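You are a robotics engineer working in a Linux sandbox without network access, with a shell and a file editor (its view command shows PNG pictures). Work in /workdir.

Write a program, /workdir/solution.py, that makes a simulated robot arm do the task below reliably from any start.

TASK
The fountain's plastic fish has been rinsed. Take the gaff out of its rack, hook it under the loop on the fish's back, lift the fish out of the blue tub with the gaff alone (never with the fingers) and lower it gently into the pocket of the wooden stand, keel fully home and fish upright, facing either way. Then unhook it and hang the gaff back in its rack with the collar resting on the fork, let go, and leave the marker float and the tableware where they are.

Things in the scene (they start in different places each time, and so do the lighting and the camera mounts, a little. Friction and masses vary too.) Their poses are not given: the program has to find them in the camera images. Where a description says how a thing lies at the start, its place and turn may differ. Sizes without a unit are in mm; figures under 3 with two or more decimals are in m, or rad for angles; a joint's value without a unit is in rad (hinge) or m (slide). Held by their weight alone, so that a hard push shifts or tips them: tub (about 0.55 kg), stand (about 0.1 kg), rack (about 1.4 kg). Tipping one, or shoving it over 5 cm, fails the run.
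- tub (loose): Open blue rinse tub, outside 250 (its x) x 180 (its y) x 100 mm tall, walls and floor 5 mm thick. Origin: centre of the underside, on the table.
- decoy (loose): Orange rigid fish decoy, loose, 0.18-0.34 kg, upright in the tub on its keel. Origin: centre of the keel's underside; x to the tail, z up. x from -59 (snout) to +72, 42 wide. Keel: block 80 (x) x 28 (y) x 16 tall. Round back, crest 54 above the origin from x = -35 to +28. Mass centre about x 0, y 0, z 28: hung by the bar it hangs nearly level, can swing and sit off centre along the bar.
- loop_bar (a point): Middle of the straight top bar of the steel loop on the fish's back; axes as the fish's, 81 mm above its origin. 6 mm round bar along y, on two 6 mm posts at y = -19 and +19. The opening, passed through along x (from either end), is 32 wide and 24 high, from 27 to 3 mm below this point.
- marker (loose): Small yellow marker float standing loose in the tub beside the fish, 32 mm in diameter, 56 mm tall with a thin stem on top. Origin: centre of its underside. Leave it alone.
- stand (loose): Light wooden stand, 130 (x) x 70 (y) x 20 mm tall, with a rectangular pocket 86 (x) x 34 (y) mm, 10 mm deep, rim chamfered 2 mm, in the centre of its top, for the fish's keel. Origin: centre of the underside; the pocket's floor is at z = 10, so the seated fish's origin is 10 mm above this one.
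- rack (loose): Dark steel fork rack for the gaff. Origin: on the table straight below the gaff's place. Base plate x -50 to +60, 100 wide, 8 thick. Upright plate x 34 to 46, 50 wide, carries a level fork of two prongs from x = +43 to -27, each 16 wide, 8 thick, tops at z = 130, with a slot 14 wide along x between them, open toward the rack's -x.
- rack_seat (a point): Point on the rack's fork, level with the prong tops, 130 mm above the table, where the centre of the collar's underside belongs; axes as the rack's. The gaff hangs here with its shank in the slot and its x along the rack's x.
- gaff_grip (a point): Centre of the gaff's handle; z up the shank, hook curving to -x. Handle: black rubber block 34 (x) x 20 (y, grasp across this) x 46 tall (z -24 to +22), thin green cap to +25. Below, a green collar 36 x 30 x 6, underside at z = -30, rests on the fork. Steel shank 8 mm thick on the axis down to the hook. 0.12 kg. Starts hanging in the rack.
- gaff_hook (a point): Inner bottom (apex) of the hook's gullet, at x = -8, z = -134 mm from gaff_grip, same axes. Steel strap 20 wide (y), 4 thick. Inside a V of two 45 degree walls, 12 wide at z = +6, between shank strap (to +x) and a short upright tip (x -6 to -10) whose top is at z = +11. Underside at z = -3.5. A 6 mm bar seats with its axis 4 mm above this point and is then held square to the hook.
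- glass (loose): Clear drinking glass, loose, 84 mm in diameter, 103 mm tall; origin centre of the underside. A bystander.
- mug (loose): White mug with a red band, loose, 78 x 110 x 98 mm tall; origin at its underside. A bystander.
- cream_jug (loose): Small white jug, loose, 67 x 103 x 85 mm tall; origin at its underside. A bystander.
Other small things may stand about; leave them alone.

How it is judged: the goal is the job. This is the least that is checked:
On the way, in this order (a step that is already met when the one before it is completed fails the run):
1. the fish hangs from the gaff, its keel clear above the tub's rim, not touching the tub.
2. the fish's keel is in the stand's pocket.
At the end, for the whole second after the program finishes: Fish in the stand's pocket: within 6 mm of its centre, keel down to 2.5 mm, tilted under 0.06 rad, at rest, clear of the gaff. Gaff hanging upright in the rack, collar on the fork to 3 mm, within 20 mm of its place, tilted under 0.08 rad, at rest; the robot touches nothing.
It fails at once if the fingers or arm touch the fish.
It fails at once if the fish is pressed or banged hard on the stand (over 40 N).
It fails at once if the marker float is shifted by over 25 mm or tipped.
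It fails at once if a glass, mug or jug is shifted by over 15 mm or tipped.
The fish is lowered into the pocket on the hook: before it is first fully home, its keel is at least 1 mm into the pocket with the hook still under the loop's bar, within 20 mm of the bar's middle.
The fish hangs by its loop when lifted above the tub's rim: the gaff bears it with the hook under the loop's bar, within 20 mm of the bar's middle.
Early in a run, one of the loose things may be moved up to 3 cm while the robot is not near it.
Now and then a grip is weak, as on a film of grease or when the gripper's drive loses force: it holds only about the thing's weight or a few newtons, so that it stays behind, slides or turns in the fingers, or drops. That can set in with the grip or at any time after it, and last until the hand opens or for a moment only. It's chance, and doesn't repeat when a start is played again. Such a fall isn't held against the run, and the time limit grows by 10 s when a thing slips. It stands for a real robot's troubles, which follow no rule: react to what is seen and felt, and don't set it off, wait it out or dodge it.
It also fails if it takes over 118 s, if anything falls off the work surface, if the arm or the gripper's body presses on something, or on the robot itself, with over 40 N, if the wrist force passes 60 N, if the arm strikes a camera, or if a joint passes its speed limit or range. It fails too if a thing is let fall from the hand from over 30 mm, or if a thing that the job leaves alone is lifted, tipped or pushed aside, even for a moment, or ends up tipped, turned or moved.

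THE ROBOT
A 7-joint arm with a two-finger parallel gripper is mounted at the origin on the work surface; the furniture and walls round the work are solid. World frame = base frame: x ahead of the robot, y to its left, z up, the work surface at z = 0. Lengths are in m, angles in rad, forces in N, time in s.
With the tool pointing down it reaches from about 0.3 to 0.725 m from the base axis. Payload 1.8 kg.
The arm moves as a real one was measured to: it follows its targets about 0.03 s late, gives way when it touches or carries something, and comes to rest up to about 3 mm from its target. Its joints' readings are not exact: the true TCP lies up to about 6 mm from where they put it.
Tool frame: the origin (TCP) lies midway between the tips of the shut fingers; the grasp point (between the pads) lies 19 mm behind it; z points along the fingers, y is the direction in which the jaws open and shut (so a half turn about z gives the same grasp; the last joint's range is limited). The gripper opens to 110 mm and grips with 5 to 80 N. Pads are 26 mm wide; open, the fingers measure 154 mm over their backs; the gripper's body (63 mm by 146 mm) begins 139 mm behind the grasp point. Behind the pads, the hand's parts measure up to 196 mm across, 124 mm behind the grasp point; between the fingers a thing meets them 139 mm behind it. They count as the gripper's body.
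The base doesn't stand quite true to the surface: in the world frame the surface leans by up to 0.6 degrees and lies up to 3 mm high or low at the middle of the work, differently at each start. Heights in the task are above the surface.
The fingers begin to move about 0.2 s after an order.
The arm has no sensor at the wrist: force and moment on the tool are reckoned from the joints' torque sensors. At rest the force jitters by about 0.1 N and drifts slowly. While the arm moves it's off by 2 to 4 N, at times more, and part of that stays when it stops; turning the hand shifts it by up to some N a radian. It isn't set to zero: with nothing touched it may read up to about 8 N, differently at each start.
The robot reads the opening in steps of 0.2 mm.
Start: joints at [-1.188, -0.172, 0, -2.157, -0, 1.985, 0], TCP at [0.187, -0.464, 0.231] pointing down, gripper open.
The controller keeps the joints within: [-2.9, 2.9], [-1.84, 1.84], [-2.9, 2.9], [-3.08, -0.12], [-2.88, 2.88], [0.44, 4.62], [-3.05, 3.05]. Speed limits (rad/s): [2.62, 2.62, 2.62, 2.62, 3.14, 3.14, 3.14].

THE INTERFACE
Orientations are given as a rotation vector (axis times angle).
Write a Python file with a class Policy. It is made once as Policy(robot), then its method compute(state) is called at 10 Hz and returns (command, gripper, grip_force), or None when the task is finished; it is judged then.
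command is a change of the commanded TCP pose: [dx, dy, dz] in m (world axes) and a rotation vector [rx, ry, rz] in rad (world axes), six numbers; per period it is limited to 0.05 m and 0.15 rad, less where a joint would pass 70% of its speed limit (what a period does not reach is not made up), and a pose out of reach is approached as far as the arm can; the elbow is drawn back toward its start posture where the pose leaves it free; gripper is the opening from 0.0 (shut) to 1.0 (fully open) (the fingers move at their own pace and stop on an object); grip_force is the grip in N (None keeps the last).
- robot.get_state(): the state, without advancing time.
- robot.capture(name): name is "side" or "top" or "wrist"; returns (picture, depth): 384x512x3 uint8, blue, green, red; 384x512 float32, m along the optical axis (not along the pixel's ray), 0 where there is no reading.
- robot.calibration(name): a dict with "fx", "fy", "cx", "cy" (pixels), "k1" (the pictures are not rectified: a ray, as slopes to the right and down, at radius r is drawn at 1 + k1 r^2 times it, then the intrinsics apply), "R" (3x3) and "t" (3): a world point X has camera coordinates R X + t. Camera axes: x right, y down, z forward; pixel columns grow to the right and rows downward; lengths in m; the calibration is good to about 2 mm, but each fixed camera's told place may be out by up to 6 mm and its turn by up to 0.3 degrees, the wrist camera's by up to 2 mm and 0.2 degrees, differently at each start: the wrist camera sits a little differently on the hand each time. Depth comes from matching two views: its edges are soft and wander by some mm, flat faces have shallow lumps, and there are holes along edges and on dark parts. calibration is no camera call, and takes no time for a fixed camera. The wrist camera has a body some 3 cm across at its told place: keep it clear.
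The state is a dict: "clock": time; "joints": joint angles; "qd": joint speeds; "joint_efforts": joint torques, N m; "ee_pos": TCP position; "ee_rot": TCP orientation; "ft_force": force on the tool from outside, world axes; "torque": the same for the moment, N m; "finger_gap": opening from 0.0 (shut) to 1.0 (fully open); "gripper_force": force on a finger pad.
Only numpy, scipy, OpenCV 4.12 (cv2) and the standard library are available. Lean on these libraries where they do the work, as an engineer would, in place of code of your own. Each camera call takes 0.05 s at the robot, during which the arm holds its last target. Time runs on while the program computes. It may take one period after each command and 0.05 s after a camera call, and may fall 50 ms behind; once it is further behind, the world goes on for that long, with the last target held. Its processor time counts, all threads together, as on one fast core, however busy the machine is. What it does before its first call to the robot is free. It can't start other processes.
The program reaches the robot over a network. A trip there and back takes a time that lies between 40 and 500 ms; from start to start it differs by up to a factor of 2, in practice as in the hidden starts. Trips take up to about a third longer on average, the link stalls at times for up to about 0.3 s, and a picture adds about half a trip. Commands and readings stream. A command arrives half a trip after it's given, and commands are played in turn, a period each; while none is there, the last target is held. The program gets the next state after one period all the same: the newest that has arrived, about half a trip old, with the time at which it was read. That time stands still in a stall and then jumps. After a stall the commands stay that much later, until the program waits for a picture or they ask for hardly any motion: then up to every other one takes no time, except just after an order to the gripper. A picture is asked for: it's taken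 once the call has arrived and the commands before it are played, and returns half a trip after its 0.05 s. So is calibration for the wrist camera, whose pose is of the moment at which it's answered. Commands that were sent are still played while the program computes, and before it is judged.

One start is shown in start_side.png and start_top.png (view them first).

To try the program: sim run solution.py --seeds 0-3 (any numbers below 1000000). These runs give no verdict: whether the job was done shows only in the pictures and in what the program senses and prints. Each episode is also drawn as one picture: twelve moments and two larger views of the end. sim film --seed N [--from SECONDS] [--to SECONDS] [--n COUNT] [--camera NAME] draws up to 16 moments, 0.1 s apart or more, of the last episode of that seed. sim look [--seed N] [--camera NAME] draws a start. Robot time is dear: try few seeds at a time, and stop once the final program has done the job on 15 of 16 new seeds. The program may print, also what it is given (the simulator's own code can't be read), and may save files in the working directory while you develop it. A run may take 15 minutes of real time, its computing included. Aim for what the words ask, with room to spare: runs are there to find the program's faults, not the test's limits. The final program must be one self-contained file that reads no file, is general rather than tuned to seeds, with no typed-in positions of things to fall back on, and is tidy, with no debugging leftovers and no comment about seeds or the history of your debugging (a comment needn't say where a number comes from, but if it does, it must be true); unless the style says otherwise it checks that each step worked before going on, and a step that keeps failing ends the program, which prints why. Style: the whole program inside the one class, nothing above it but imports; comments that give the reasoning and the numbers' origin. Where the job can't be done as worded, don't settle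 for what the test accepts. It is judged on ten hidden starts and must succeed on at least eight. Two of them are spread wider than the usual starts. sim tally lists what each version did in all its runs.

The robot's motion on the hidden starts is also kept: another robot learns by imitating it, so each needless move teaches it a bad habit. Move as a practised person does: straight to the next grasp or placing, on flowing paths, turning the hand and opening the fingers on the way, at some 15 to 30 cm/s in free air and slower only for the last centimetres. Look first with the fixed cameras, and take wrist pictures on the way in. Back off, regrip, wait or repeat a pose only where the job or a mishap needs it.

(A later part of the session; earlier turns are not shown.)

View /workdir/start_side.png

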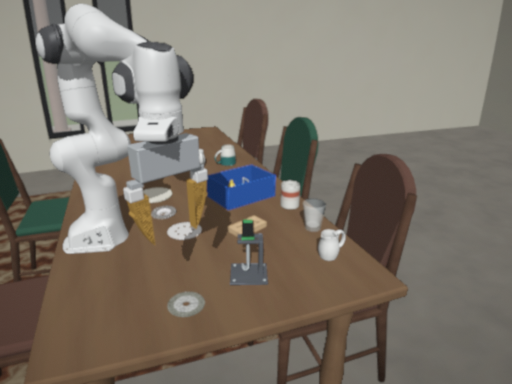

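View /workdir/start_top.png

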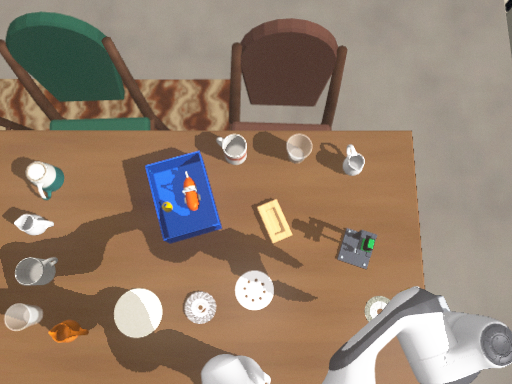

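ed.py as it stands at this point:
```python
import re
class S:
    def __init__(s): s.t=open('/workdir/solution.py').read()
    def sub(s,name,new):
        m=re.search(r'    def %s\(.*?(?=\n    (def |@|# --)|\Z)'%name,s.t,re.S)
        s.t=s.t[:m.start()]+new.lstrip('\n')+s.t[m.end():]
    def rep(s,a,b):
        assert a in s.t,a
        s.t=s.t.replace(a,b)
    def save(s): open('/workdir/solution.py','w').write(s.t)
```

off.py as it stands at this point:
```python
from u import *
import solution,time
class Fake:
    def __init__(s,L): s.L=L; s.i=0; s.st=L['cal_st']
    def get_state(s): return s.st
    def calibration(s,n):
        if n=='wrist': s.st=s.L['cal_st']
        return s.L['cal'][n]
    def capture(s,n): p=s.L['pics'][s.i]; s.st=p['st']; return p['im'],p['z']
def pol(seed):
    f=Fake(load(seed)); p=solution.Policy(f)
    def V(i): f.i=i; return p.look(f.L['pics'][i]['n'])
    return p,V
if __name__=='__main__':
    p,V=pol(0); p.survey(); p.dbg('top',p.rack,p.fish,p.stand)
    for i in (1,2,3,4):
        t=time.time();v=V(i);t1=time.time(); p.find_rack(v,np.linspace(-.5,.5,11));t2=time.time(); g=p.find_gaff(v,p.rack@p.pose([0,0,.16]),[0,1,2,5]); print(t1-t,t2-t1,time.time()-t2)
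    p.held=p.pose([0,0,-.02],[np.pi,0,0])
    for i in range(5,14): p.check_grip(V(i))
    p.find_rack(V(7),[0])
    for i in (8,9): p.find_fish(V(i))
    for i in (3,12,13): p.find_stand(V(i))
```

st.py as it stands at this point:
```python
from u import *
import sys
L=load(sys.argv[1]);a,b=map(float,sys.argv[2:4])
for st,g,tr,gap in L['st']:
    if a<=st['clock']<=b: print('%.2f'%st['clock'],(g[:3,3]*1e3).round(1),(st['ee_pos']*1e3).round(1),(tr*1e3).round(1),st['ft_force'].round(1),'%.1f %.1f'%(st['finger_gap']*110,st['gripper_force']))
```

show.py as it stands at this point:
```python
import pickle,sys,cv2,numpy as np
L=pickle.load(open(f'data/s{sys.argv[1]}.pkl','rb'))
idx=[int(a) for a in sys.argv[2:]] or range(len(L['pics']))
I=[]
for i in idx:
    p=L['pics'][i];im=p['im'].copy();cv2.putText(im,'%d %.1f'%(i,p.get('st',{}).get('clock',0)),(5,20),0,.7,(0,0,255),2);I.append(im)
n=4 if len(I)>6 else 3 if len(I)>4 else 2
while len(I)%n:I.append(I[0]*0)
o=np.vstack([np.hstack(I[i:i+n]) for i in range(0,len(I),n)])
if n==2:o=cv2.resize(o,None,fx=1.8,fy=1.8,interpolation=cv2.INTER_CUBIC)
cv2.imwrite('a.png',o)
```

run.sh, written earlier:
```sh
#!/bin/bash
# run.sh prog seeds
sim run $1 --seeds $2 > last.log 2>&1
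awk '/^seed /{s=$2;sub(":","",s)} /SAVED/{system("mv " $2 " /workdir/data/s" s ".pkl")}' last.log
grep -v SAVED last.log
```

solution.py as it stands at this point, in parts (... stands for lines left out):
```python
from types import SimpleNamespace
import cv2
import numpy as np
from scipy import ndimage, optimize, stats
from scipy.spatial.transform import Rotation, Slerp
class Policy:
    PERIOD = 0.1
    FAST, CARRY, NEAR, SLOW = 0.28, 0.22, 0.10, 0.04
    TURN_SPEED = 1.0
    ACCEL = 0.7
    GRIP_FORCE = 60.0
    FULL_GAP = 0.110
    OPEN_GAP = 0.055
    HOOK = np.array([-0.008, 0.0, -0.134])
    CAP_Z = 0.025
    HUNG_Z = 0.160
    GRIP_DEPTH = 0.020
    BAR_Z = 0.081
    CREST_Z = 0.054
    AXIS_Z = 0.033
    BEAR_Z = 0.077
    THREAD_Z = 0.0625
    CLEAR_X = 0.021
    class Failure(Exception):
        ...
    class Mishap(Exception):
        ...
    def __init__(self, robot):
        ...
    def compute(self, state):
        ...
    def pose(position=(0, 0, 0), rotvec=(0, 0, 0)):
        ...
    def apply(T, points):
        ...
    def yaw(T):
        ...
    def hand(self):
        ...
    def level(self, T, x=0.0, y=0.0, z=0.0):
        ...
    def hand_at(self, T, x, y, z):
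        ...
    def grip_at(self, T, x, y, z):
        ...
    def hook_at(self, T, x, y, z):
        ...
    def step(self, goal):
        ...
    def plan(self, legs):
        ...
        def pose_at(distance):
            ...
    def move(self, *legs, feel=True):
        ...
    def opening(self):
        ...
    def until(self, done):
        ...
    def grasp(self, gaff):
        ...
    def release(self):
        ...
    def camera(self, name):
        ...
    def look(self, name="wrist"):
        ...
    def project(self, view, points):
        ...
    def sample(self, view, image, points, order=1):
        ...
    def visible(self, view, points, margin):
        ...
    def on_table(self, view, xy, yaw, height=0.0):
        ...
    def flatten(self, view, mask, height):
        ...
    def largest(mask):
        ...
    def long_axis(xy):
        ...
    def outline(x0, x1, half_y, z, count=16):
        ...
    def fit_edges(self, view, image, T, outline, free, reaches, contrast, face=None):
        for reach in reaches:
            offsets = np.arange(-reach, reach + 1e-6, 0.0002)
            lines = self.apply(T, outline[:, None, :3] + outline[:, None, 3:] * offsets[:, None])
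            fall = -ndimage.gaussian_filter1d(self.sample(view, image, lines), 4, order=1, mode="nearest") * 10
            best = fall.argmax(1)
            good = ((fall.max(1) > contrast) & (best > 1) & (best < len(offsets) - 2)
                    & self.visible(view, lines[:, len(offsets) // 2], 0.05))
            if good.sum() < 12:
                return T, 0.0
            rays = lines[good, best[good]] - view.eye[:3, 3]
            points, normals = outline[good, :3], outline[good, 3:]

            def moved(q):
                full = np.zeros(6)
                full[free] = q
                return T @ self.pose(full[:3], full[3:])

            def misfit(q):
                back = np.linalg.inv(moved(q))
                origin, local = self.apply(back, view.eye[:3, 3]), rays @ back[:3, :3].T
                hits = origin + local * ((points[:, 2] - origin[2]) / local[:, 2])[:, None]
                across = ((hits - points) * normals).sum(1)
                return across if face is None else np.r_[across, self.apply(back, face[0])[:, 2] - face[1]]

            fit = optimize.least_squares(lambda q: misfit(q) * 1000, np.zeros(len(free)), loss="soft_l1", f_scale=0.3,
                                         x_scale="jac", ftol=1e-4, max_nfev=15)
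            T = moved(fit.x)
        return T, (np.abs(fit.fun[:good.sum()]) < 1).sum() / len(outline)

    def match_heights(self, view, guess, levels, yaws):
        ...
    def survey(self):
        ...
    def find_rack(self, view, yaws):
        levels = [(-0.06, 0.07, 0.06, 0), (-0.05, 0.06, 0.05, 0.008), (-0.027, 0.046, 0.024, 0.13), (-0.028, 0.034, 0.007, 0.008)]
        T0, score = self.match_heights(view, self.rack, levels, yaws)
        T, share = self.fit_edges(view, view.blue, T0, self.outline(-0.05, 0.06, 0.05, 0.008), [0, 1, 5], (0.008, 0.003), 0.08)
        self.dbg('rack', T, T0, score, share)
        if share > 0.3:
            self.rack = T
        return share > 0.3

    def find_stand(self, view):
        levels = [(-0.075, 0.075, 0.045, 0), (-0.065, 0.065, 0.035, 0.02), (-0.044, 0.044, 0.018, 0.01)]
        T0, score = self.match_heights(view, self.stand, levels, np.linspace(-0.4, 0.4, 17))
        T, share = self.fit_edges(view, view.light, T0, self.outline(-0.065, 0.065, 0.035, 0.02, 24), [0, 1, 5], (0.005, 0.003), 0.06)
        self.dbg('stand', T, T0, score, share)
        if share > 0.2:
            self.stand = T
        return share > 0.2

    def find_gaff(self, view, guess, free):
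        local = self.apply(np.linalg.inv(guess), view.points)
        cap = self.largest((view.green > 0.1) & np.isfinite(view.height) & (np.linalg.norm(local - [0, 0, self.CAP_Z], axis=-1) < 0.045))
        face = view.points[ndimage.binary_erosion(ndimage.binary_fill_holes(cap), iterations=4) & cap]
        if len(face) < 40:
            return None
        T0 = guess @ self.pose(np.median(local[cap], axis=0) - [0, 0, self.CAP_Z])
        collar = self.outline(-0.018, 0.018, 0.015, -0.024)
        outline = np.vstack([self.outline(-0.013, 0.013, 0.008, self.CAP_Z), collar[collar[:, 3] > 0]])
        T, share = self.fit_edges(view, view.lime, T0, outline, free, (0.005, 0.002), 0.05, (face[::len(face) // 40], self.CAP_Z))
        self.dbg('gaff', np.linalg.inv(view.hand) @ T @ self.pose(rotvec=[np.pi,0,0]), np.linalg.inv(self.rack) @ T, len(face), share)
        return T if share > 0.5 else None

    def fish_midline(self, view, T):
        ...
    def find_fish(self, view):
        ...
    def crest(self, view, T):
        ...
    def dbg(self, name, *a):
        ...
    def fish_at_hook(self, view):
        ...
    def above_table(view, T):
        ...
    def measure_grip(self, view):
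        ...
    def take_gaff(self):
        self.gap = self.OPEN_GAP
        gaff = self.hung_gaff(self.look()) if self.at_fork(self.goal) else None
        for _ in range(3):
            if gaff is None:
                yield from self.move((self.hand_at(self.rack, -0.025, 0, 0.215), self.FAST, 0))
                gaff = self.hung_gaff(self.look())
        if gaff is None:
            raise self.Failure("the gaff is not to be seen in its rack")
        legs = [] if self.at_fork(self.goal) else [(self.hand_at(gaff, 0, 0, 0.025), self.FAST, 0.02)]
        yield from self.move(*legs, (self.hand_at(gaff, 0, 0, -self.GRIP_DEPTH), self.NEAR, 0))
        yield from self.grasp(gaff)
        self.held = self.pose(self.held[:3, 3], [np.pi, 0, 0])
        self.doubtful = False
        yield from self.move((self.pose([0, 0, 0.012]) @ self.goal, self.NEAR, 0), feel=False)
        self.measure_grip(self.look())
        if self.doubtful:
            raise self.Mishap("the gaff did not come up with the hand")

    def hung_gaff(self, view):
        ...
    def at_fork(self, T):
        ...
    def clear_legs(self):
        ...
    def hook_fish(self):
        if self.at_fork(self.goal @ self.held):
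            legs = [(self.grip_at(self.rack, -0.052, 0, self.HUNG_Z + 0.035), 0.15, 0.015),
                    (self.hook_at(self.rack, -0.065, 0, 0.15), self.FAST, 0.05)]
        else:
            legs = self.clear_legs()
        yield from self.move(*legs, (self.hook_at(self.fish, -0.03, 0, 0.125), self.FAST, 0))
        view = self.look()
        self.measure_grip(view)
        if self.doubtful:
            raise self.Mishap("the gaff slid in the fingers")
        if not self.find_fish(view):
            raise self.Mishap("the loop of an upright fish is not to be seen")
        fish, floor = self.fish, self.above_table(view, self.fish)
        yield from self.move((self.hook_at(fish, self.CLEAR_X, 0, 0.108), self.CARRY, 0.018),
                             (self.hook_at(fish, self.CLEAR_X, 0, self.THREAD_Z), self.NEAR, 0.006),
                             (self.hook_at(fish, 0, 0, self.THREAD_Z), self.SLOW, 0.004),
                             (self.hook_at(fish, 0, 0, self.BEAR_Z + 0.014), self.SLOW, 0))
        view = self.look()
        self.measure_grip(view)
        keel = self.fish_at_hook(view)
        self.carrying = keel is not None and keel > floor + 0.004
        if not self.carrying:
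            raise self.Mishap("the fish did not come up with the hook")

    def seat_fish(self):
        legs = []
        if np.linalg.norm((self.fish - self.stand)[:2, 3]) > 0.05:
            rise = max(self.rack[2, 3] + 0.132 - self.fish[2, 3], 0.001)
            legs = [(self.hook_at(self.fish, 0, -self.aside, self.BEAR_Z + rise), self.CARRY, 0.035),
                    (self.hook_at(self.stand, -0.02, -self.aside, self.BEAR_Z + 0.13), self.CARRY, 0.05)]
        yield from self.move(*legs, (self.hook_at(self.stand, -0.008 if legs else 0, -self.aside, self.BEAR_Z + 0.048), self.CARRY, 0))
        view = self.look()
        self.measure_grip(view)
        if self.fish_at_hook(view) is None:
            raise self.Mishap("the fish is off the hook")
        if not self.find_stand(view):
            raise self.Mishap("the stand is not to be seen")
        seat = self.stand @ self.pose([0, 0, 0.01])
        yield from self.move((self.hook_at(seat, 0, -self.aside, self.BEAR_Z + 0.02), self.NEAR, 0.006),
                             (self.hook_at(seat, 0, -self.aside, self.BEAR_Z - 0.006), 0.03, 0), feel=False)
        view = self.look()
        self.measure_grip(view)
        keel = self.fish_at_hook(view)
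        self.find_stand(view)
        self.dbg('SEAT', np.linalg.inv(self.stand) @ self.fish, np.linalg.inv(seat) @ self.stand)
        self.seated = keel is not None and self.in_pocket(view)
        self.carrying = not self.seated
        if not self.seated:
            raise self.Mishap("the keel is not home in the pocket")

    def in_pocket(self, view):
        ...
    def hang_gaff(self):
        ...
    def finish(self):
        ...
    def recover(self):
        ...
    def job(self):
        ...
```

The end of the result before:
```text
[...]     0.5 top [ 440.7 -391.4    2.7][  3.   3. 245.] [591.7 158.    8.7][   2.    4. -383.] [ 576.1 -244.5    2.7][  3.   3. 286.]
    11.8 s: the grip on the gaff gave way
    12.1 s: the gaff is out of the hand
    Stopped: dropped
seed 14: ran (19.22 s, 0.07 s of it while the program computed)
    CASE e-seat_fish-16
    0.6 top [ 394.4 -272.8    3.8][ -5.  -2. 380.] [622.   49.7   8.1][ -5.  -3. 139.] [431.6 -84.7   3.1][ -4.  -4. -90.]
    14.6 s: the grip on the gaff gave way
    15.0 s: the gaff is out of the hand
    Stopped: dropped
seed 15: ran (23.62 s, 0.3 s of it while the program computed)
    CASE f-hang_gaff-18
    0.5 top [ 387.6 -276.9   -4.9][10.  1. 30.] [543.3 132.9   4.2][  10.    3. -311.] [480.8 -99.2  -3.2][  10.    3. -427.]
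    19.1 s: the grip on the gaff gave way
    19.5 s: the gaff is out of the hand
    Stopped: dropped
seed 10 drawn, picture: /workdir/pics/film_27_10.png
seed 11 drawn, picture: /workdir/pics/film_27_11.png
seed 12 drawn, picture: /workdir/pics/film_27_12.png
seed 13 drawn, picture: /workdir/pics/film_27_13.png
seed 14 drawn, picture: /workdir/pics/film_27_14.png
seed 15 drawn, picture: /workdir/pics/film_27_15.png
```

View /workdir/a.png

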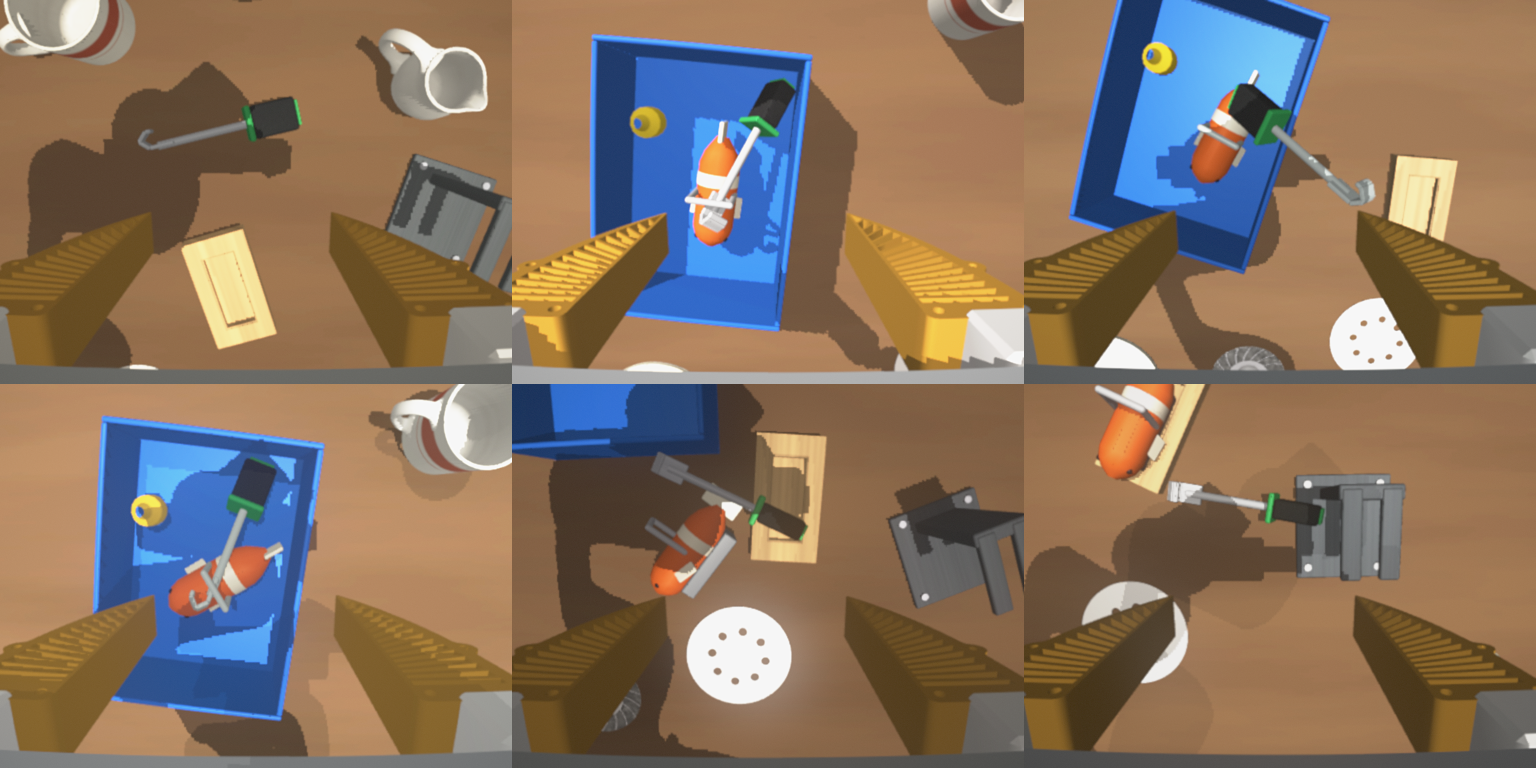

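```bash
cd /workdir; for s in 10 11 12 13 14 15; do cp data/s$s.pkl data/sd$s.pkl; done; python3 - <<'E'
from ed import S
s=S()
s.rep('''        return T, (np.abs(fit.fun[:good.sum()]) < 1).sum() / len(outline)''','''        good[good] = np.abs(fit.fun[:good.sum()]) < 1
        return T, min(good[side].mean() for side in (outline[:, 3:] != 0).T if side.any())''')
s.save()
from off import *
for sd in (1,2,3,4,5,10,11,12,13,14,15):
    p,V=pol(sd);p.survey();print(sd,p.stand[:3,3]);s0=p.stand
    for i in range(1,min(7,len(p.robot.L['pics'])-1)): p.stand=s0;p.find_stand(V(i))
E
```

```text
1 [ 0.6219 -0.1342 -0.0032]
2.9 stand [ 623.2 -145.    -0.5][  -4.    8. -177.] [ 619.9 -146.    -0.4][  -4.    8. -168.] 0.2101 0.125
5.2 stand [ 606.7 -164.1   -0.7][  -4.    9. -368.] [ 606.7 -164.1   -0.7][  -4.    9. -368.] 0.109 0.0
9.1 stand [ 651.5 -152.3   -0.1][  -1.    6. -175.] [ 649.5 -151.    -0.1][  -1.    6. -168.] 0.2883 0.375
11.6 stand [ 651.  -154.     0.9][  -1.    5. -174.] [ 649.1 -153.     0.9][  -1.    5. -168.] 0.2225 0.2917
14.8 stand [ 650.6 -154.7    0.9][  -2.    3. -173.] [ 652.7 -155.7    0.9][  -1.    3. -168.] 0.3994 0.5833
16.5 stand [ 649.8 -155.5   -0.3][  -2.    5. -172.] [ 650.8 -155.3   -0.3][  -2.    5. -168.] 0.2376 0.375
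2 [ 0.5809 -0.1368  0.0063]
2.8 stand [ 590.5 -132.6   -2.7][  4.  -5. -68.] [ 591.1 -133.4   -2.7][  4.  -5. -54.] 0.5452 0.5
5.1 stand [ 589.6 -133.    -3.1][  5.  -3. -69.] [ 589.1 -133.2   -3.1][  5.  -3. -54.] 0.5378 0.5
7.5 stand [ 594.8 -116.6   -1.3][  4.  -7. -69.] [ 594.  -117.5   -1.3][  4.  -7. -54.] 0.5754 0.4375
9.3 stand [ 591.8 -133.1   -2.4][  7.  -4. -73.] [ 591.1 -133.4   -2.4][   7.   -4. -104.] 0.3122 0.25
12.0 stand [ 523.4 -128.7   -2.8][  7.  -5. -67.] [ 589.2 -131.2   -2.5][  7.  -5. -54.] 0.2193 0.0
15.4 stand [ 592.5 -133.6   -2.2][  5.  -6. -75.] [ 593.1 -133.5   -2.2][  5.  -6. -54.] 0.3067 0.5
3 [ 0.604  -0.0526 -0.0024]
3.3 stand [624.6 -60.7   0.9][  1. -11. 218.] [624.2 -60.5   0.9][  1. -11. 215.] 0.6228 0.5
5.8 stand [624.2 -61.5   0.3][  2. -10. 217.] [624.6 -62.5   0.3][  2. -10. 215.] 0.6145 0.5
6.1 stand [625.  -61.8   0.9][  0. -12. 215.] [624.6 -62.5   0.9][  0. -12. 215.] 0.6104 0.5
7.5 stand [624.9 -61.6   0.9][  1. -11. 216.] [624.6 -62.5   0.9][  1. -11. 215.] 0.5496 0.5
9.4 stand [624.2 -61.4   0.2][  1. -10. 215.] [624.6 -62.5   0.2][  1. -10. 215.] 0.6551 0.5
12.9 stand [627.  -56.7   0.6][  5. -13. 216.] [625.3 -56.2   0.6][  5. -13. 215.] 0.4655 0.5
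4 [ 0.6245 -0.1669 -0.0079]
2.7 stand [ 628.5 -169.7    2.9][ -1.   3. 439.] [ 626.3 -166.1    2.9][ -1.   3. 427.] 0.1902 0.2083
5.7 stand [ 645.8 -179.     1.6][ -0.   6. 435.] [ 642.  -176.5    1.6][ -0.   6. 427.] 0.184 0.1875
9.4 stand [ 583.1 -196.8    2. ][ 1.  3. 27.] [ 583.1 -196.8    2. ][ 1.  3. 27.] 0.0409 0.0
12.3 stand [ 601.8 -199.2    1.9][  1.   3. 477.] [ 601.8 -199.2    1.9][  1.   3. 477.] 0.0507 0.0
16.1 stand [ 649.6 -180.     3.1][ -2.   4. 438.] [ 650.  -179.5    3.1][ -2.   3. 427.] 0.4433 0.5833
18.2 stand [ 649.6 -180.8    2.6][ -4.   4. 440.] [ 651.8 -178.7    2.5][ -4.   4. 427.] 0.2516 0.4583
5 [ 0.443  -0.1818 -0.0028]
3.4 stand [ 446.4 -187.9   -0.3][  6.  -3. 356.] [ 447.7 -188.6   -0.3][  6.  -3. 351.] 0.6169 0.6667
6.2 stand [ 420.1 -175.8   -1.2][  6.  -2. 356.] [ 422.  -176.7   -1.2][  6.  -2. 351.] 0.5953 0.6667
9.9 stand [ 423.  -171.4   -0.3][  8.  -5. 353.] [ 423.7 -169.7   -0.3][  8.  -5. 351.] 0.2649 0.3125
12.9 stand [ 423.4 -172.5   -0.4][  8.  -5. 351.] [ 424.4 -171.6   -0.4][  8.  -5. 351.] 0.1917 0.25
16.8 stand [ 422.  -173.3   -0.1][  8.  -5. 353.] [ 424.4 -171.6   -0. ][  8.  -5. 351.] 0.2062 0.3542
18.8 stand [ 422.  -173.6   -0.5][  8.  -5. 355.] [ 424.4 -171.6   -0.5][  8.  -5. 351.] 0.264 0.4583
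10 [ 0.4362 -0.1391 -0.0026]
2.8 stand [ 434.4 -144.6    0.7][  3.   4. 300.] [ 436.  -145.4    0.7][  3.   4. 286.] 0.2086 0.25
5.4 stand [ 440.4 -164.6    0.3][  4.   5. 299.] [ 441.6 -164.6    0.3][  4.   5. 286.] 0.2604 0.3333
7.5 stand [ 442.6 -164.3    0.7][  4.   2. 299.] [ 443.5 -164.     0.7][  4.   2. 286.] 0.3256 0.3958
8.6 stand [ 441.1 -163.     0. ][  6.   4. 298.] [ 441.  -162.7    0. ][  6.   4. 286.] 0.6833 1.0
10.1 stand [ 442.8 -165.5    1.1][  3.   2. 296.] [ 444.1 -166.     1.1][  3.   2. 286.] 0.661 1.0
11 [ 0.4945 -0.2435 -0.003 ]
3.1 stand [ 499.8 -248.2   -4.4][  -8.   -6. -328.] [ 497.  -248.5   -4.4][  -8.   -6. -327.] 0.3893 0.5
5.7 stand [ 490.9 -222.7   -5.3][  -8.   -5. -326.] [ 488.9 -222.6   -5.3][  -8.   -5. -327.] 0.4145 0.3125
10.1 stand [ 433.  -275.4   -3.7][  -3.   -6. -327.] [ 433.  -275.4   -3.7][  -3.   -6. -327.] 0.0 0.0
13.0 stand [ 431.1 -274.8   -3.5][-5. -6. 73.] [ 431.1 -274.8   -3.5][-5. -6. 73.] 0.0 0.0
14.3 stand [ 473.9 -185.8   -4.4][  -4.   -5. -177.] [ 473.9 -185.8   -4.4][  -4.   -5. -177.] 0.102 0.0
15.3 stand [ 468.8 -194.6   -6.4][  -2.   -5. -177.] [ 468.8 -194.6   -6.4][  -2.   -5. -177.] 0.1011 0.0
12 [ 0.4661 -0.0843 -0.0054]
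3.1 stand [453.6 -83.6   4.6][ -5.  -9. -75.] [454.  -85.4   4.6][ -5.  -9. -73.] 0.3547 0.5
5.7 stand [453.1 -83.7   3.9][ -5.  -8. -80.] [454.1 -83.4   3.9][ -5.  -8. -73.] 0.4871 0.4375
9.0 stand [456.  -80.9   4. ][ -1. -11. -77.] [456.2 -81.5   4. ][ -1. -11. -73.] 0.6207 1.0
10.2 stand [455.7 -79.3   4. ][  1. -10. -74.] [456.4 -79.5   4.1][  1. -10. -73.] 0.6593 1.0
11.7 stand [456.3 -80.    4. ][ -1. -10. -71.] [456.4 -79.5   4. ][ -1. -10. -73.] 0.419 0.5
13 [ 0.5761 -0.2445  0.0027]
3.1 stand [ 565.7 -279.2    2.5][ -1.   3. 296.] [ 565.4 -278.9    2.5][ -1.   3. 286.] 0.4874 0.5
5.6 stand [ 565.2 -279.9    1.7][ -0.   3. 292.] [ 563.5 -279.4    1.7][ -0.   3. 286.] 0.4542 0.5
9.7 stand [ 539.  -203.2    3.3][   1.    1. -114.] [ 539.  -203.2    3.3][   1.    1. -114.] 0.0608 0.0
12.1 stand [ 579.3 -191.4    3. ][   1.    1. -114.] [ 579.3 -191.4    3. ][   1.    1. -114.] 0.0641 0.0
13.5 stand [ 568.2 -275.9    3.2][  2.   1. 272.] [ 570.6 -275.3    3.2][  2.   1. 336.] 0.11 0.0
14.9 stand [ 586.4 -222.7    2.9][  1.  -1. 136.] [ 586.4 -222.7    2.9][  1.  -1. 136.] 0.1041 0.0
14 [ 0.4316 -0.0847  0.0031]
3.4 stand [455.8 -99.9   2.2][ -2.  -7. -91.] [ 454.2 -100.8    2.2][ -2.  -7. -90.] 0.5603 0.5
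6.0 stand [ 455.3 -100.6    1.3][ -2.  -6. -93.] [ 454.2 -100.8    1.3][ -2.  -6. -90.] 0.6124 0.5208
9.4 stand [ 458.4 -100.3    1.5][ -3.  -8. -92.] [ 457.8 -105.2    1.5][ -3.  -8. -90.] 0.1484 0.1875
12.3 stand [ 447.  -136.3    1.1][  -1.   -9. -490.] [ 447.  -136.3    1.1][  -1.   -9. -490.] 0.0432 0.0
15.0 stand [ 456.3 -103.1    2.8][ -1. -11. -59.] [ 456.  -103.     2.8][ -1. -11. -90.] 0.5452 0.9167
16.1 stand [ 455.6 -102.3    0.6][ -0.  -7. -56.] [ 456.2 -101.     0.6][ -0.  -7. -90.] 0.5713 0.9167
15 [ 0.4808 -0.0992 -0.0032]
2.9 stand [ 482.3 -104.     0.3][   9.   -0. -431.] [ 482.7 -104.5    0.3][   9.   -0. -427.] 0.6489 0.8125
5.5 stand [500.9 -89.1  -0.5][   9.    2. -432.] [500.1 -90.5  -0.5][   9.    2. -427.] 0.6397 0.6458
8.9 stand [504.7 -86.3  -0. ][  11.   -0. -436.] [504.4 -85.8  -0. ][  11.   -0. -427.] 0.6699 1.0
11.8 stand [504.6 -87.5  -0.3][  11.   -0. -434.] [504.4 -85.8  -0.3][  11.   -0. -427.] 0.6406 1.0
14.7 stand [503.9 -87.8   0.4][  12.   -1. -434.] [505.4 -88.5   0.4][  12.   -1. -427.] 0.3867 0.5
16.6 stand [504.1 -88.6   0.2][  11.   -2. -434.] [504.6 -90.3   0.1][  11.   -2. -427.] 0.2856 0.5
```

```bash
cd /workdir; python3 - <<'E'
from ed import S
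s=S()
s.rep('''        if share > 0.2:
            self.stand = T
        return share > 0.2''','''        found = share > 0.17 and score > 0.12
        if found:
            self.stand = T
        return found''')
s.rep("share > 0.3","share > 0.2")
s.rep("return T if share > 0.5 else None","return T if share > 0.4 else None")
s.rep('''        self.measure_grip(self.look())
        if self.doubtful:
            raise self.Mishap("the gaff did not come up with the hand")
''','''        view = self.look()
        self.measure_grip(view)
        if self.doubtful:
            raise self.Mishap("the gaff did not come up with the hand")
        self.find_stand(view)
''')
s.rep('''        fish, floor = self.fish,''','''        self.find_stand(view)
        fish, floor = self.fish,''')
s.save()
E
./run.sh dev.py 20-31 | grep -E '^seed .*:.*\(|peaks| s: |Stopped|Error|SEAT|DONE'
```

```text
seed 20: ran (26.32 s, 0.64 s of it while the program computed)
  peaks (forces smoothed over 0.04 s; joint_speed as a share of its limit): {'wrist_N': 5.95, 'joint_speed': 0.33}
    17.8 SEAT [-1.6  0.8 10. ][ 1. 10.  4.] [  0.2  -0.4 -10.7][-1. -0. -3.]
    24.8 DONE [ -0.3   1.4 159.7][-0. -0. -5.]
seed 21: ran (27.56 s, 0.63 s of it while the program computed)
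  peaks (forces smoothed over 0.04 s; joint_speed as a share of its limit): {'wrist_N': 5.74, 'joint_speed': 0.31}
    19.1 SEAT [0.9 1.5 9.6][ 8. -7. -2.] [ -0.3  -0.3 -10.8][-0.  1.  2.]
    26.1 DONE [  1.5   1.  160.3][ 0. -0. -2.]
seed 22: ran (25.38 s, 0.61 s of it while the program computed)
  peaks (forces smoothed over 0.04 s; joint_speed as a share of its limit): {'wrist_N': 6.37, 'joint_speed': 0.24}
    17.8 SEAT [-0.2  1.   9.8][5. 2. 0.] [  0.2  -0.4 -10.5][-1. -0.  1.]
    23.9 DONE [  0.3   1.6 160.7][-0.  0. -3.]
seed 23: ran (21.27 s, 0.33 s of it while the program computed)
  peaks (forces smoothed over 0.04 s; joint_speed as a share of its limit): {'wrist_N': 7.15, 'joint_speed': 0.33}
    9.4 s: the loop of an upright fish is not to be seen
    10.5 s: the loop of an upright fish is not to be seen
    11.4 s: the loop of an upright fish is not to be seen
    12.4 s: the loop of an upright fish is not to be seen
    13.4 s: the loop of an upright fish is not to be seen
    14.3 s: the loop of an upright fish is not to be seen
    18.1 s: the fish did not come up with the hook
    19.8 s: the loop of an upright fish is not to be seen
    Stopped: too many mishaps
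seed 24: ran (25.87 s, 0.68 s of it while the program computed)
  peaks (forces smoothed over 0.04 s; joint_speed as a share of its limit): {'wrist_N': 5.44, 'joint_speed': 0.23}
    17.6 SEAT [-0.6 -0.   9.9][-6. 13. -0.] [ -0.   -0.4 -10.5][-0. -1. -1.]
    24.4 DONE [ -0.    0.4 159.8][0. 0. 8.]
seed 25: ran (26.42 s, 0.63 s of it while the program computed)
  peaks (forces smoothed over 0.04 s; joint_speed as a share of its limit): {'wrist_N': 4.84, 'joint_speed': 0.4}
    17.5 SEAT [-0.7  1.4  9.9][3. 0. 1.] [  0.4  -0.6 -10.1][-1. -0.  0.]
    24.9 DONE [  0.2   0.8 160.9][-0.  0.  3.]
seed 26: ran (23.82 s, 0.63 s of it while the program computed)
  peaks (forces smoothed over 0.04 s; joint_speed as a share of its limit): {'wrist_N': 5.93, 'joint_speed': 0.22}
    16.0 SEAT [-0.3  0.4  9.4][1. 2. 5.] [  0.3  -0.2 -10.6][-0. -0. -5.]
    22.4 DONE [ -0.3   0.7 159.8][-0. -0. -0.]
seed 27: ran (24.39 s, 0.63 s of it while the program computed)
  peaks (forces smoothed over 0.04 s; joint_speed as a share of its limit): {'wrist_N': 6.21, 'joint_speed': 0.32}
    16.7 SEAT [-0.5 -0.2 10.1][-6. 10.  4.] [  0.2  -0.2 -10.5][-1. -0. -4.]
    22.9 DONE [ -0.    0.9 160.5][  0.  -0. -14.]
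seed 28: ran (25.82 s, 0.68 s of it while the program computed)
  peaks (forces smoothed over 0.04 s; joint_speed as a share of its limit): {'wrist_N': 5.06, 'joint_speed': 0.23}
    17.3 SEAT [-0.9  0.6  9.9][ 3. 12. -1.] [ -0.2  -0.3 -10.5][-0.  0. -0.]
    24.3 DONE [  0.9   1.4 160.1][ 0. -0. -2.]
seed 29: ran (24.75 s, 0.59 s of it while the program computed)
  peaks (forces smoothed over 0.04 s; joint_speed as a share of its limit): {'wrist_N': 5.64, 'joint_speed': 0.23}
    6.1 s: the grip on the gaff gave way
    16.8 SEAT [-0.6  1.5 10.2][9. 3. 0.] [  0.2  -0.6 -10.3][-0. -0. -1.]
    23.3 DONE [ -0.8   1.1 160.6][ 0. -0.  2.]
seed 30: ran (25.07 s, 0.65 s of it while the program computed)
  peaks (forces smoothed over 0.04 s; joint_speed as a share of its limit): {'wrist_N': 5.32, 'joint_speed': 0.22}
    16.8 SEAT [-1.   0.5 10.1][ 1. 14.  4.] [  0.2  -0.5 -10.4][-0. -1. -4.]
    23.6 DONE [  0.7   1.7 159.8][-0. -0.  4.]
seed 31: ran (25.03 s, 0.63 s of it while the program computed)
  peaks (forces smoothed over 0.04 s; joint_speed as a share of its limit): {'wrist_N': 5.64, 'joint_speed': 0.19}
    16.6 SEAT [-1.2 -0.4  9.7][-1. 13. -1.] [ -0.1  -0.1 -10.7][ 0. -0.  1.]
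    23.6 DONE [  0.2   1.7 159.6][ 0.  0. -6.]
```

```bash
cd /workdir; grep -A32 '^seed 23:' last.log; grep -A14 '^seed 29:' last.log; python3 st.py 29 4.4 6.5; python3 show.py 23 0 3 9 10
```

View /workdir/a.png

```text
seed 23: ran (21.27 s, 0.33 s of it while the program computed)
  peaks (forces smoothed over 0.04 s; joint_speed as a share of its limit): {'wrist_N': 7.15, 'joint_speed': 0.33}
  printed:
    0.4 top [ 372.6 -350.     3.7][-5. -5. 89.] [545.8 187.6   6.9][  -4.   -6. -448.] [ 634.7 -167.3    4.1][  -4.   -5. -190.]
    2.8 rack [ 372.7 -353.     6.6][ -8.  -4. 102.] [ 374.8 -351.9    6.6][-8. -4. 89.] 0.3721 0.5938
    2.8 gaff [28.6  3.  52.4][-5.  5. -9.] [  2.5  -0.9 159.8][ 0.  0. -5.] 563 1.0
    5.3 gaff [ -1.4   1.3 -20.6][-0.  3.  0.] [  2.4  -2.6 172. ][11. -4. -3.] 1038 1.0
    5.3 stand [ 605.4 -182.     5.5][-8. -3. 60.] [ 605.4 -182.     5.5][-8. -3. 60.] 0.0662 0.0
    9.4 gaff [ -1.4   1.5 -20.6][-0. -2. -0.] [207.7 530.8 262.1][  11.   13. -550.] 1030 0.9375
    9.4 s: the loop of an upright fish is not to be seen
    9.8 gaff [ -1.4   1.6 -20.5][-0.  0. -0.] [207.8 530.1 261.9][  10.   12. -551.] 1034 0.9375
    10.5 gaff [ -1.4   1.5 -20.6][-0. -1. -0.] [207.8 521.5 265.1][   5.    8. -518.] 1027 0.9062
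    10.5 s: the loop of an upright fish is not to be seen
    10.8 gaff [ -1.4   1.5 -20.8][-0. -0.  0.] [207.8 521.  265.1][   5.    8. -519.] 1034 0.9688
    11.4 gaff [ -1.5   1.5 -20.5][-0.  0.  0.] [209.1 518.3 265. ][   6.    5. -511.] 1025 0.9688
    11.4 s: the loop of an upright fish is not to be seen
    11.8 gaff [ -1.4   1.5 -20.6][-0. -0.  0.] [209.1 518.7 265. ][   6.    6. -511.] 1030 0.9375
    12.4 gaff [ -1.4   1.6 -20.8][-0.  0. -0.] [212.5 516.9 265.7][   9.    4. -512.] 1031 1.0
    12.4 s: the loop of an upright fish is not to be seen
    12.7 gaff [ -1.4   1.6 -20.7][-0. -2. -0.] [212.4 517.2 265.7][   9.    6. -512.] 1032 0.9688
    13.4 gaff [ -1.4   1.5 -20.7][-0. -2. -0.] [214.6 516.1 264.5][   8.    7. -508.] 1032 0.9375
    13.4 s: the loop of an upright fish is not to be seen
    13.7 gaff [ -1.5   1.6 -20.5][-0. -2. -0.] [214.6 516.2 264.6][   8.    7. -508.] 1033 0.9062
    14.3 gaff [ -1.5   1.6 -20.6][-0. -2. -0.] [216.3 514.9 265.4][   7.    3. -504.] 1028 0.9375
    14.3 s: the loop of an upright fish is not to be seen
    14.7 gaff [ -1.5   1.6 -20.6][-0. -2. -0.] [216.3 514.9 265.3][   7.    4. -504.] 1028 0.9375
    15.3 gaff [ -1.5   1.6 -20.6][-0. -1. -0.] [217.3 514.2 265.5][   7.    5. -516.] 1033 0.9375
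    15.3 fish [548.6 178.4   9.8][  -3.   -6. -315.] [548.7 176.8   9.8][  -3.   -6. -408.] 138 0.081 12 0.5312 -0.0007
    15.3 stand [ 645.8 -183.7    6.7][  -4.   -5. -190.] [ 645.8 -183.7    6.7][  -4.   -5. -190.] 0.109 0.0
    18.1 gaff [ -1.5   1.5 -20.5][-0. -0. -0.] [236.9 505.4 230. ][   2.    4. -419.] 1031 0.9375
    18.1 s: the fish did not come up with the hook
    18.5 gaff [ -1.5   1.5 -20.6][-0. -2. -0.] [236.9 505.4 230. ][   2.    6. -419.] 1029 0.9062
    19.8 gaff [ -1.4   1.5 -20.6][-0. -2. -0.] [208.2 517.7 265.3][   6.    8. -416.] 1029 0.9375
seed 29: ran (24.75 s, 0.59 s of it while the program computed)
  peaks (forces smoothed over 0.04 s; joint_speed as a share of its limit): {'wrist_N': 5.64, 'joint_speed': 0.23}
  printed:
    0.5 top [ 425.7 -243.3   -5.3][ -11.    2. -371.] [496.   95.7  -4.1][ -11.    3. -255.] [ 518.4 -114.4   -7.1][-10.   5. 119.]
    2.7 rack [ 427.7 -247.3    2.9][  -8.   -6. -373.] [ 428.7 -246.6    2.9][  -8.   -6. -371.] 0.3874 0.5625
    2.7 gaff [31.2  3.5 46.3][-6.  7.  2.] [  3.8   0.8 160.7][-0. -0. -3.] 596 1.0
    5.2 gaff [ -1.    1.3 -20.6][-0. 12.  0.] [  3.6  -1.  172.8][ 9. -5. -0.] 1056 1.0
    5.2 stand [509.7 -90.    1.1][-10.  -2. 119.] [509.6 -91.3   1.1][-10.  -2. 119.] 0.648 0.9583
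    6.1 s: the grip on the gaff gave way
    6.4 gaff [ -0.9   1.3 -17.8][-0. 18.  0.] [-44.6  -0.9 190.2][ 3. -0. -2.] 1007 0.9375
    9.2 gaff [ -0.9   1.4 -17.8][-0. 18. -0.] [-81.7 341.4 254.7][ 10.  11. 119.] 1025 1.0
    9.2 fish [506.1  89.3   4.8][  -7.   -6. -261.] [506.3  89.4   4.8][  -7.   -6. -258.] 182 0.0818 34 1.0 -0.0003
    9.2 stand [513.4 -91.    1.1][ -8.  -4. 120.] [513.9 -91.5   1.1][ -8.  -4. 119.] 0.6699 1.0
    12.1 gaff [ -0.9   1.4 -17.8][-0. 18.  0.] [-39.5 341.6 227.9][  4.   6. 113.] 1003 1.0
    12.1 hang -0.0006 0.0003 18 0.0172
4.48 [ 430.8 -246.7  144.4] [ 431.4 -247.3  143.4] [] [-5.1  3.7 -0.6] 17.9 60.0
4.58 [ 430.8 -246.7  147.4] [ 431.4 -247.2  143.4] [] [-5.1  3.9 -0.6] 17.9 60.0
4.67 [ 430.8 -246.7  151.9] [ 431.4 -247.2  143.4] [] [-5.2  3.7 -1. ] 17.9 60.0
4.78 [ 430.8 -246.7  154.9] [ 432.  -247.5  144.4] [] [-4.9  3.7 -1.5] 17.9 60.0
4.88 [ 430.8 -246.7  155.6] [ 432.3 -247.7  148.6] [] [-5.1  2.8 -2. ] 17.9 60.0
5.37 [ 430.4 -246.7  155.5] [ 431.3 -247.1  155.1] [] [-4.3  4.4 -3. ] 17.9 60.0
5.47 [ 426.7 -245.2  157.1] [ 431.3 -247.1  155.1] [] [-4.4  4.5 -3.2] 17.9 60.0
5.57 [ 419.2 -242.1  160.2] [ 431.2 -247.2  155.1] [] [-3.8  4.  -3.2] 17.9 60.0
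5.67 [ 408.5 -237.7  164.7] [ 429.2 -246.5  155.4] [] [-3.7  4.1 -3.3] 17.9 60.0
5.78 [ 396.6 -232.7  169.7] [ 421.8 -243.7  158.4] [] [-4.1  2.9 -2. ] 19.1 15.2
5.88 [ 389.5 -229.8  172.9] [ 410.6 -239.4  163.9] [] [-3.8  3.3 -2.2] 17.4 60.0
5.97 [ 386.8 -228.7  174.7] [ 398.7 -234.9  169.4] [] [-4.7  4.2 -1.9] 17.4 60.0
6.08 [ 386.3 -228.5  175.1] [ 388.6 -230.8  174. ] [] [-6.2  4.2 -0.5] 17.4 60.0
6.49 [ 386.1 -229.3  176.4] [ 386.1 -229.3  175. ] [] [-5.   2.8 -1. ] 17.4 60.0
```

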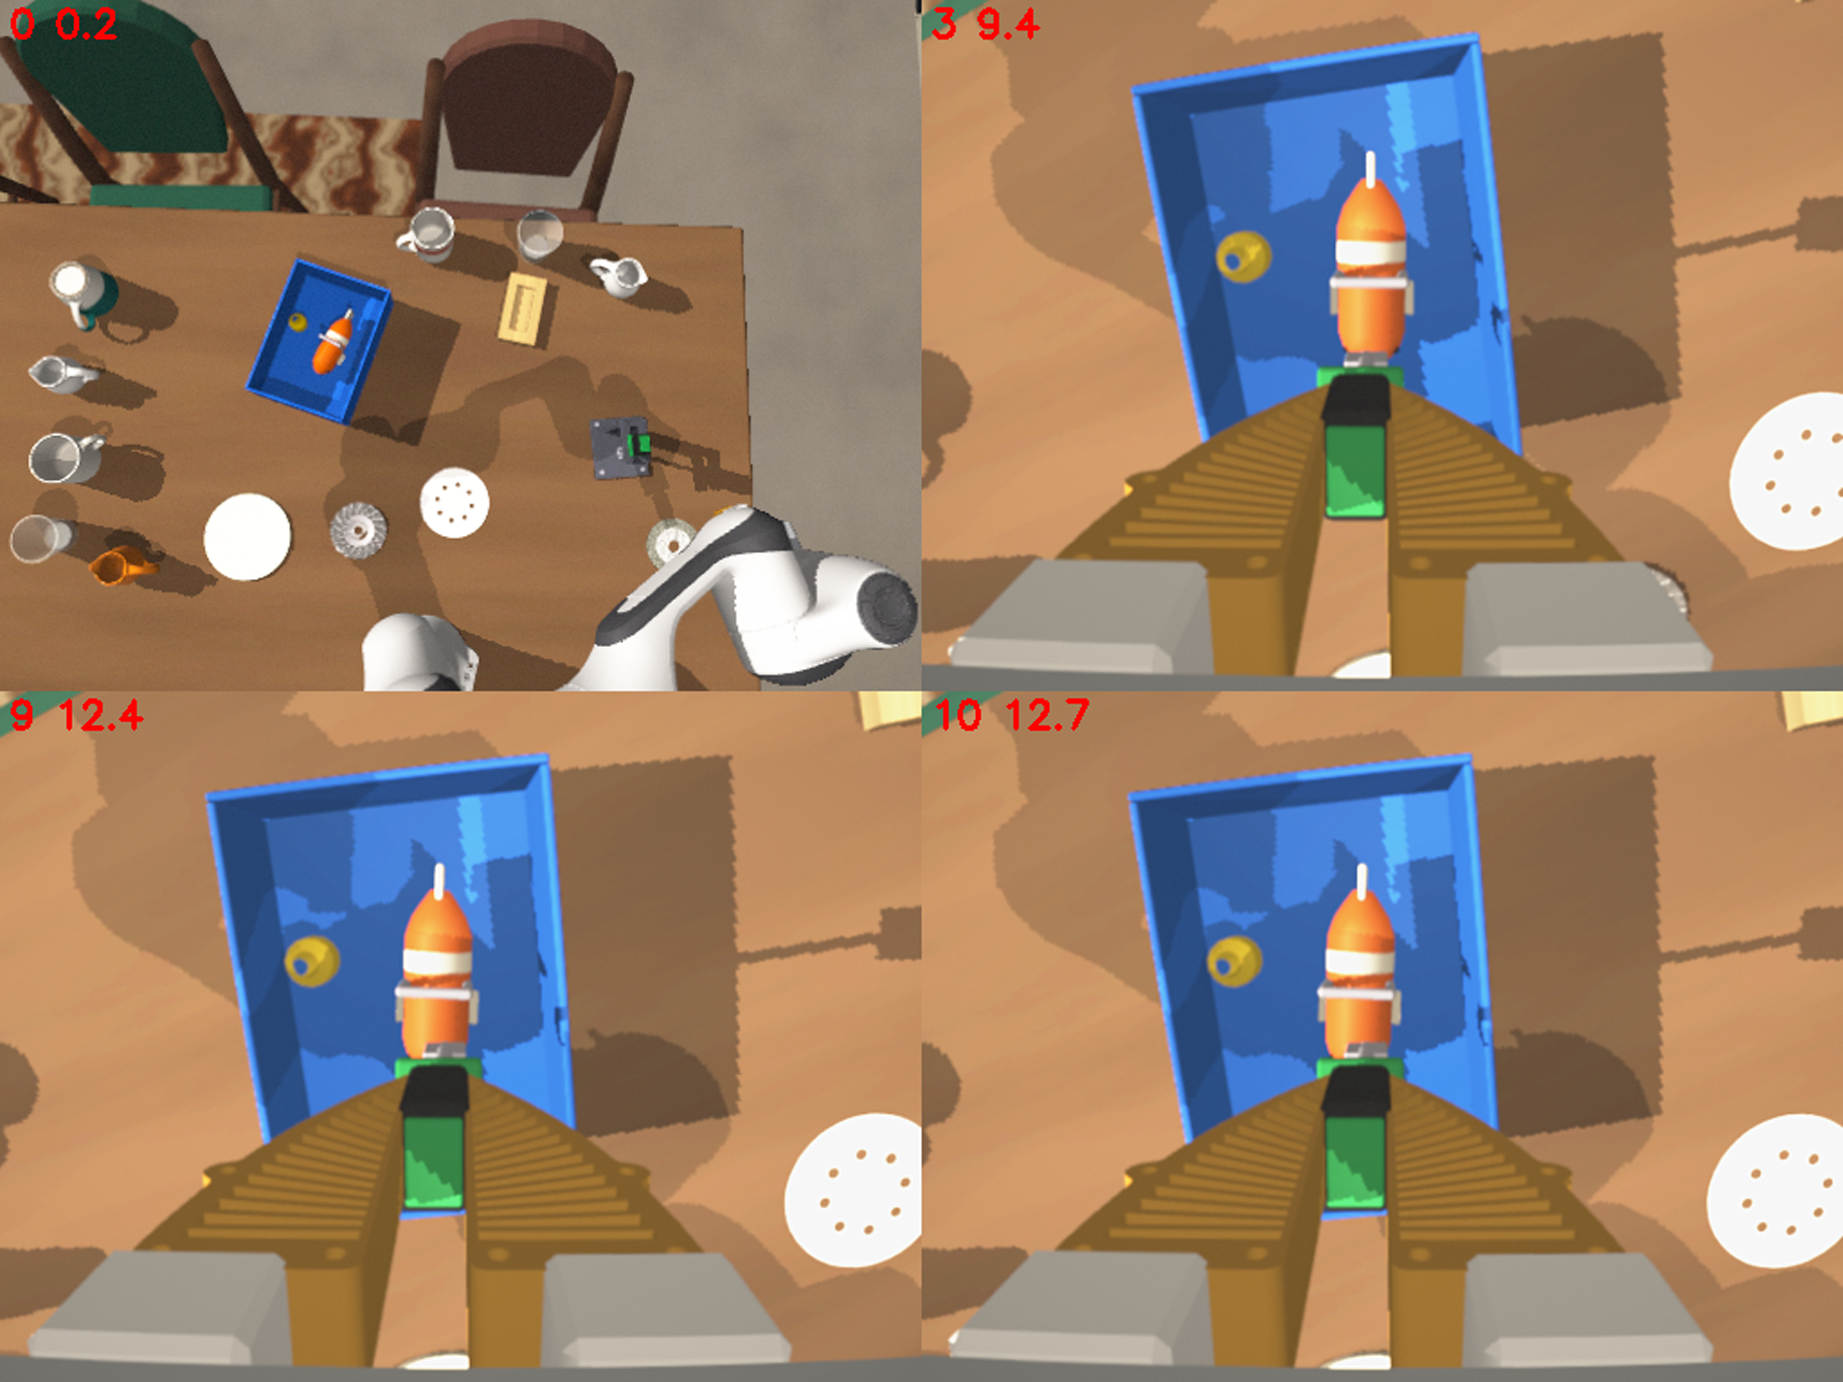

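```bash
cd /workdir; cat > t2.py <<'E'
from off import *
import glob
from scipy import ndimage
solution.Policy.dbg=lambda *a:0
np.set_printoptions(precision=2)
q=lambda a,*k:np.percentile(a,k) if len(a) else None
for sd in [1,2,3,4,5,13,14,15]+list(range(20,32)):
    p,V=pol(sd);p.survey();v=V(0)
    def reg(T,x,y): l=p.apply(np.linalg.inv(T),v.points);return (abs(l[...,0])<x)&(abs(l[...,1])<y)&np.isfinite(v.height)
    r=np.linalg.norm(v.points[...,:2],axis=-1);tb=(abs(v.height)<.005)&(r>.25)&(r<.9);t=np.median(v.light[tb]);st=reg(p.stand,.06,.03)
    ring=reg(p.stand,.1,.07)&~reg(p.stand,.075,.045)
    f=reg(p.fish,.05,.018)&(v.blue<-.1)
    print(sd,'TOP stand',q(v.light[st]/t,15,50),q(v.blue[st],50,90),'ring',q(v.light[ring]/t,90),'fish',q(v.orange[f],10),q(-v.blue[f],10),end=' | ')
    o=[];b=[];to=[];tbb=[]
    for i in range(3,len(p.robot.L['pics'])-2):
        v=V(i);f=(reg(p.fish,.06,.03)|reg(p.stand,.06,.05))&(v.height>.04)&(v.height<.11)&(v.blue<-.15);f=ndimage.binary_erosion(f,iterations=2)
        if f.sum()>200:o.append(q(v.orange[f],10)[0]);b.append(q(-v.blue[f],10)[0])
        tb=(abs(v.height)<.025);to.append(q(v.orange[tb],98)[0]);tbb.append(q(-v.blue[tb],98)[0])
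    print('WRIST fish r-g %.2f r-b %.2f table r-g %.2f r-b %.2f'%(min(o),min(b),max(to),max(tbb)))
E
python3 t2.py
```

```text
1 TOP stand [1.79 1.86] [-0.19 -0.17] ring [1.03] fish [0.28] [0.39] | WRIST fish r-g 0.17 r-b 0.25 table r-g 0.12 r-b 0.22
2 TOP stand [1.8  1.91] [-0.16 -0.15] ring [1.03] fish [0.23] [0.35] | WRIST fish r-g 0.12 r-b 0.28 table r-g 0.11 r-b 0.20
3 TOP stand [1.92 2.  ] [-0.14 -0.12] ring [1.01] fish [0.17] [0.31] | WRIST fish r-g 0.26 r-b 0.38 table r-g 0.11 r-b 0.21
4 TOP stand [1.74 1.8 ] [-0.13 -0.11] ring [1.04] fish [0.19] [0.36] | WRIST fish r-g 0.21 r-b 0.31 table r-g 0.12 r-b 0.21
5 TOP stand [1.71 1.78] [-0.13 -0.11] ring [1.04] fish [0.17] [0.38] | WRIST fish r-g 0.14 r-b 0.33 table r-g 0.12 r-b 0.22
13 TOP stand [1.66 1.81] [-0.18 -0.16] ring [1.04] fish [0.2] [0.3] | WRIST fish r-g 0.23 r-b 0.25 table r-g 0.11 r-b 0.20
14 TOP stand [1.64 1.72] [-0.16 -0.14] ring [1.03] fish [0.26] [0.46] | WRIST fish r-g 0.13 r-b 0.18 table r-g 0.12 r-b 0.21
15 TOP stand [1.62 1.71] [-0.15 -0.13] ring [1.05] fish [0.16] [0.26] | WRIST fish r-g 0.17 r-b 0.29 table r-g 0.12 r-b 0.21
20 TOP stand [1.52 1.68] [-0.17 -0.15] ring [1.04] fish [0.22] [0.31] | WRIST fish r-g 0.17 r-b 0.31 table r-g 0.11 r-b 0.20
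21 TOP stand [1.59 1.72] [-0.15 -0.14] ring [1.04] fish [0.2] [0.22] | WRIST fish r-g 0.16 r-b 0.34 table r-g 0.11 r-b 0.21
22 TOP stand [1.78 1.85] [-0.11 -0.09] ring [1.05] fish [0.21] [0.39] | WRIST fish r-g 0.19 r-b 0.37 table r-g 0.12 r-b 0.22
23 TOP stand [1.48 1.78] [-0.19 -0.18] ring [1.02] fish [0.23] [0.33] | WRIST fish r-g 0.10 r-b 0.29 table r-g 0.12 r-b 0.23
24 TOP stand [1.64 1.73] [-0.13 -0.1 ] ring [1.04] fish [0.17] [0.33] | WRIST fish r-g 0.19 r-b 0.37 table r-g 0.12 r-b 0.21
25 TOP stand [1.76 1.93] [-0.17 -0.15] ring [1.03] fish [0.26] [0.32] | WRIST fish r-g 0.15 r-b 0.32 table r-g 0.12 r-b 0.21
26 TOP stand [1.7  1.79] [-0.16 -0.14] ring [1.06] fish [0.2] [0.33] | WRIST fish r-g 0.28 r-b 0.42 table r-g 0.11 r-b 0.20
27 TOP stand [1.7  1.81] [-0.17 -0.15] ring [1.03] fish [0.24] [0.35] | WRIST fish r-g 0.17 r-b 0.35 table r-g 0.12 r-b 0.21
28 TOP stand [1.76 1.85] [-0.16 -0.15] ring [1.05] fish [0.22] [0.37] | WRIST fish r-g 0.19 r-b 0.37 table r-g 0.10 r-b 0.19
29 TOP stand [1.68 1.78] [-0.18 -0.16] ring [1.05] fish [0.24] [0.41] | WRIST fish r-g 0.30 r-b 0.44 table r-g 0.12 r-b 0.21
30 TOP stand [1.57 1.67] [-0.17 -0.16] ring [1.04] fish [0.18] [0.31] | WRIST fish r-g 0.10 r-b 0.27 table r-g 0.10 r-b 0.19
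31 TOP stand [1.85 1.93] [-0.14 -0.12] ring [1.07] fish [0.16] [0.31] | WRIST fish r-g 0.15 r-b 0.33 table r-g 0.12 r-b 0.22
```

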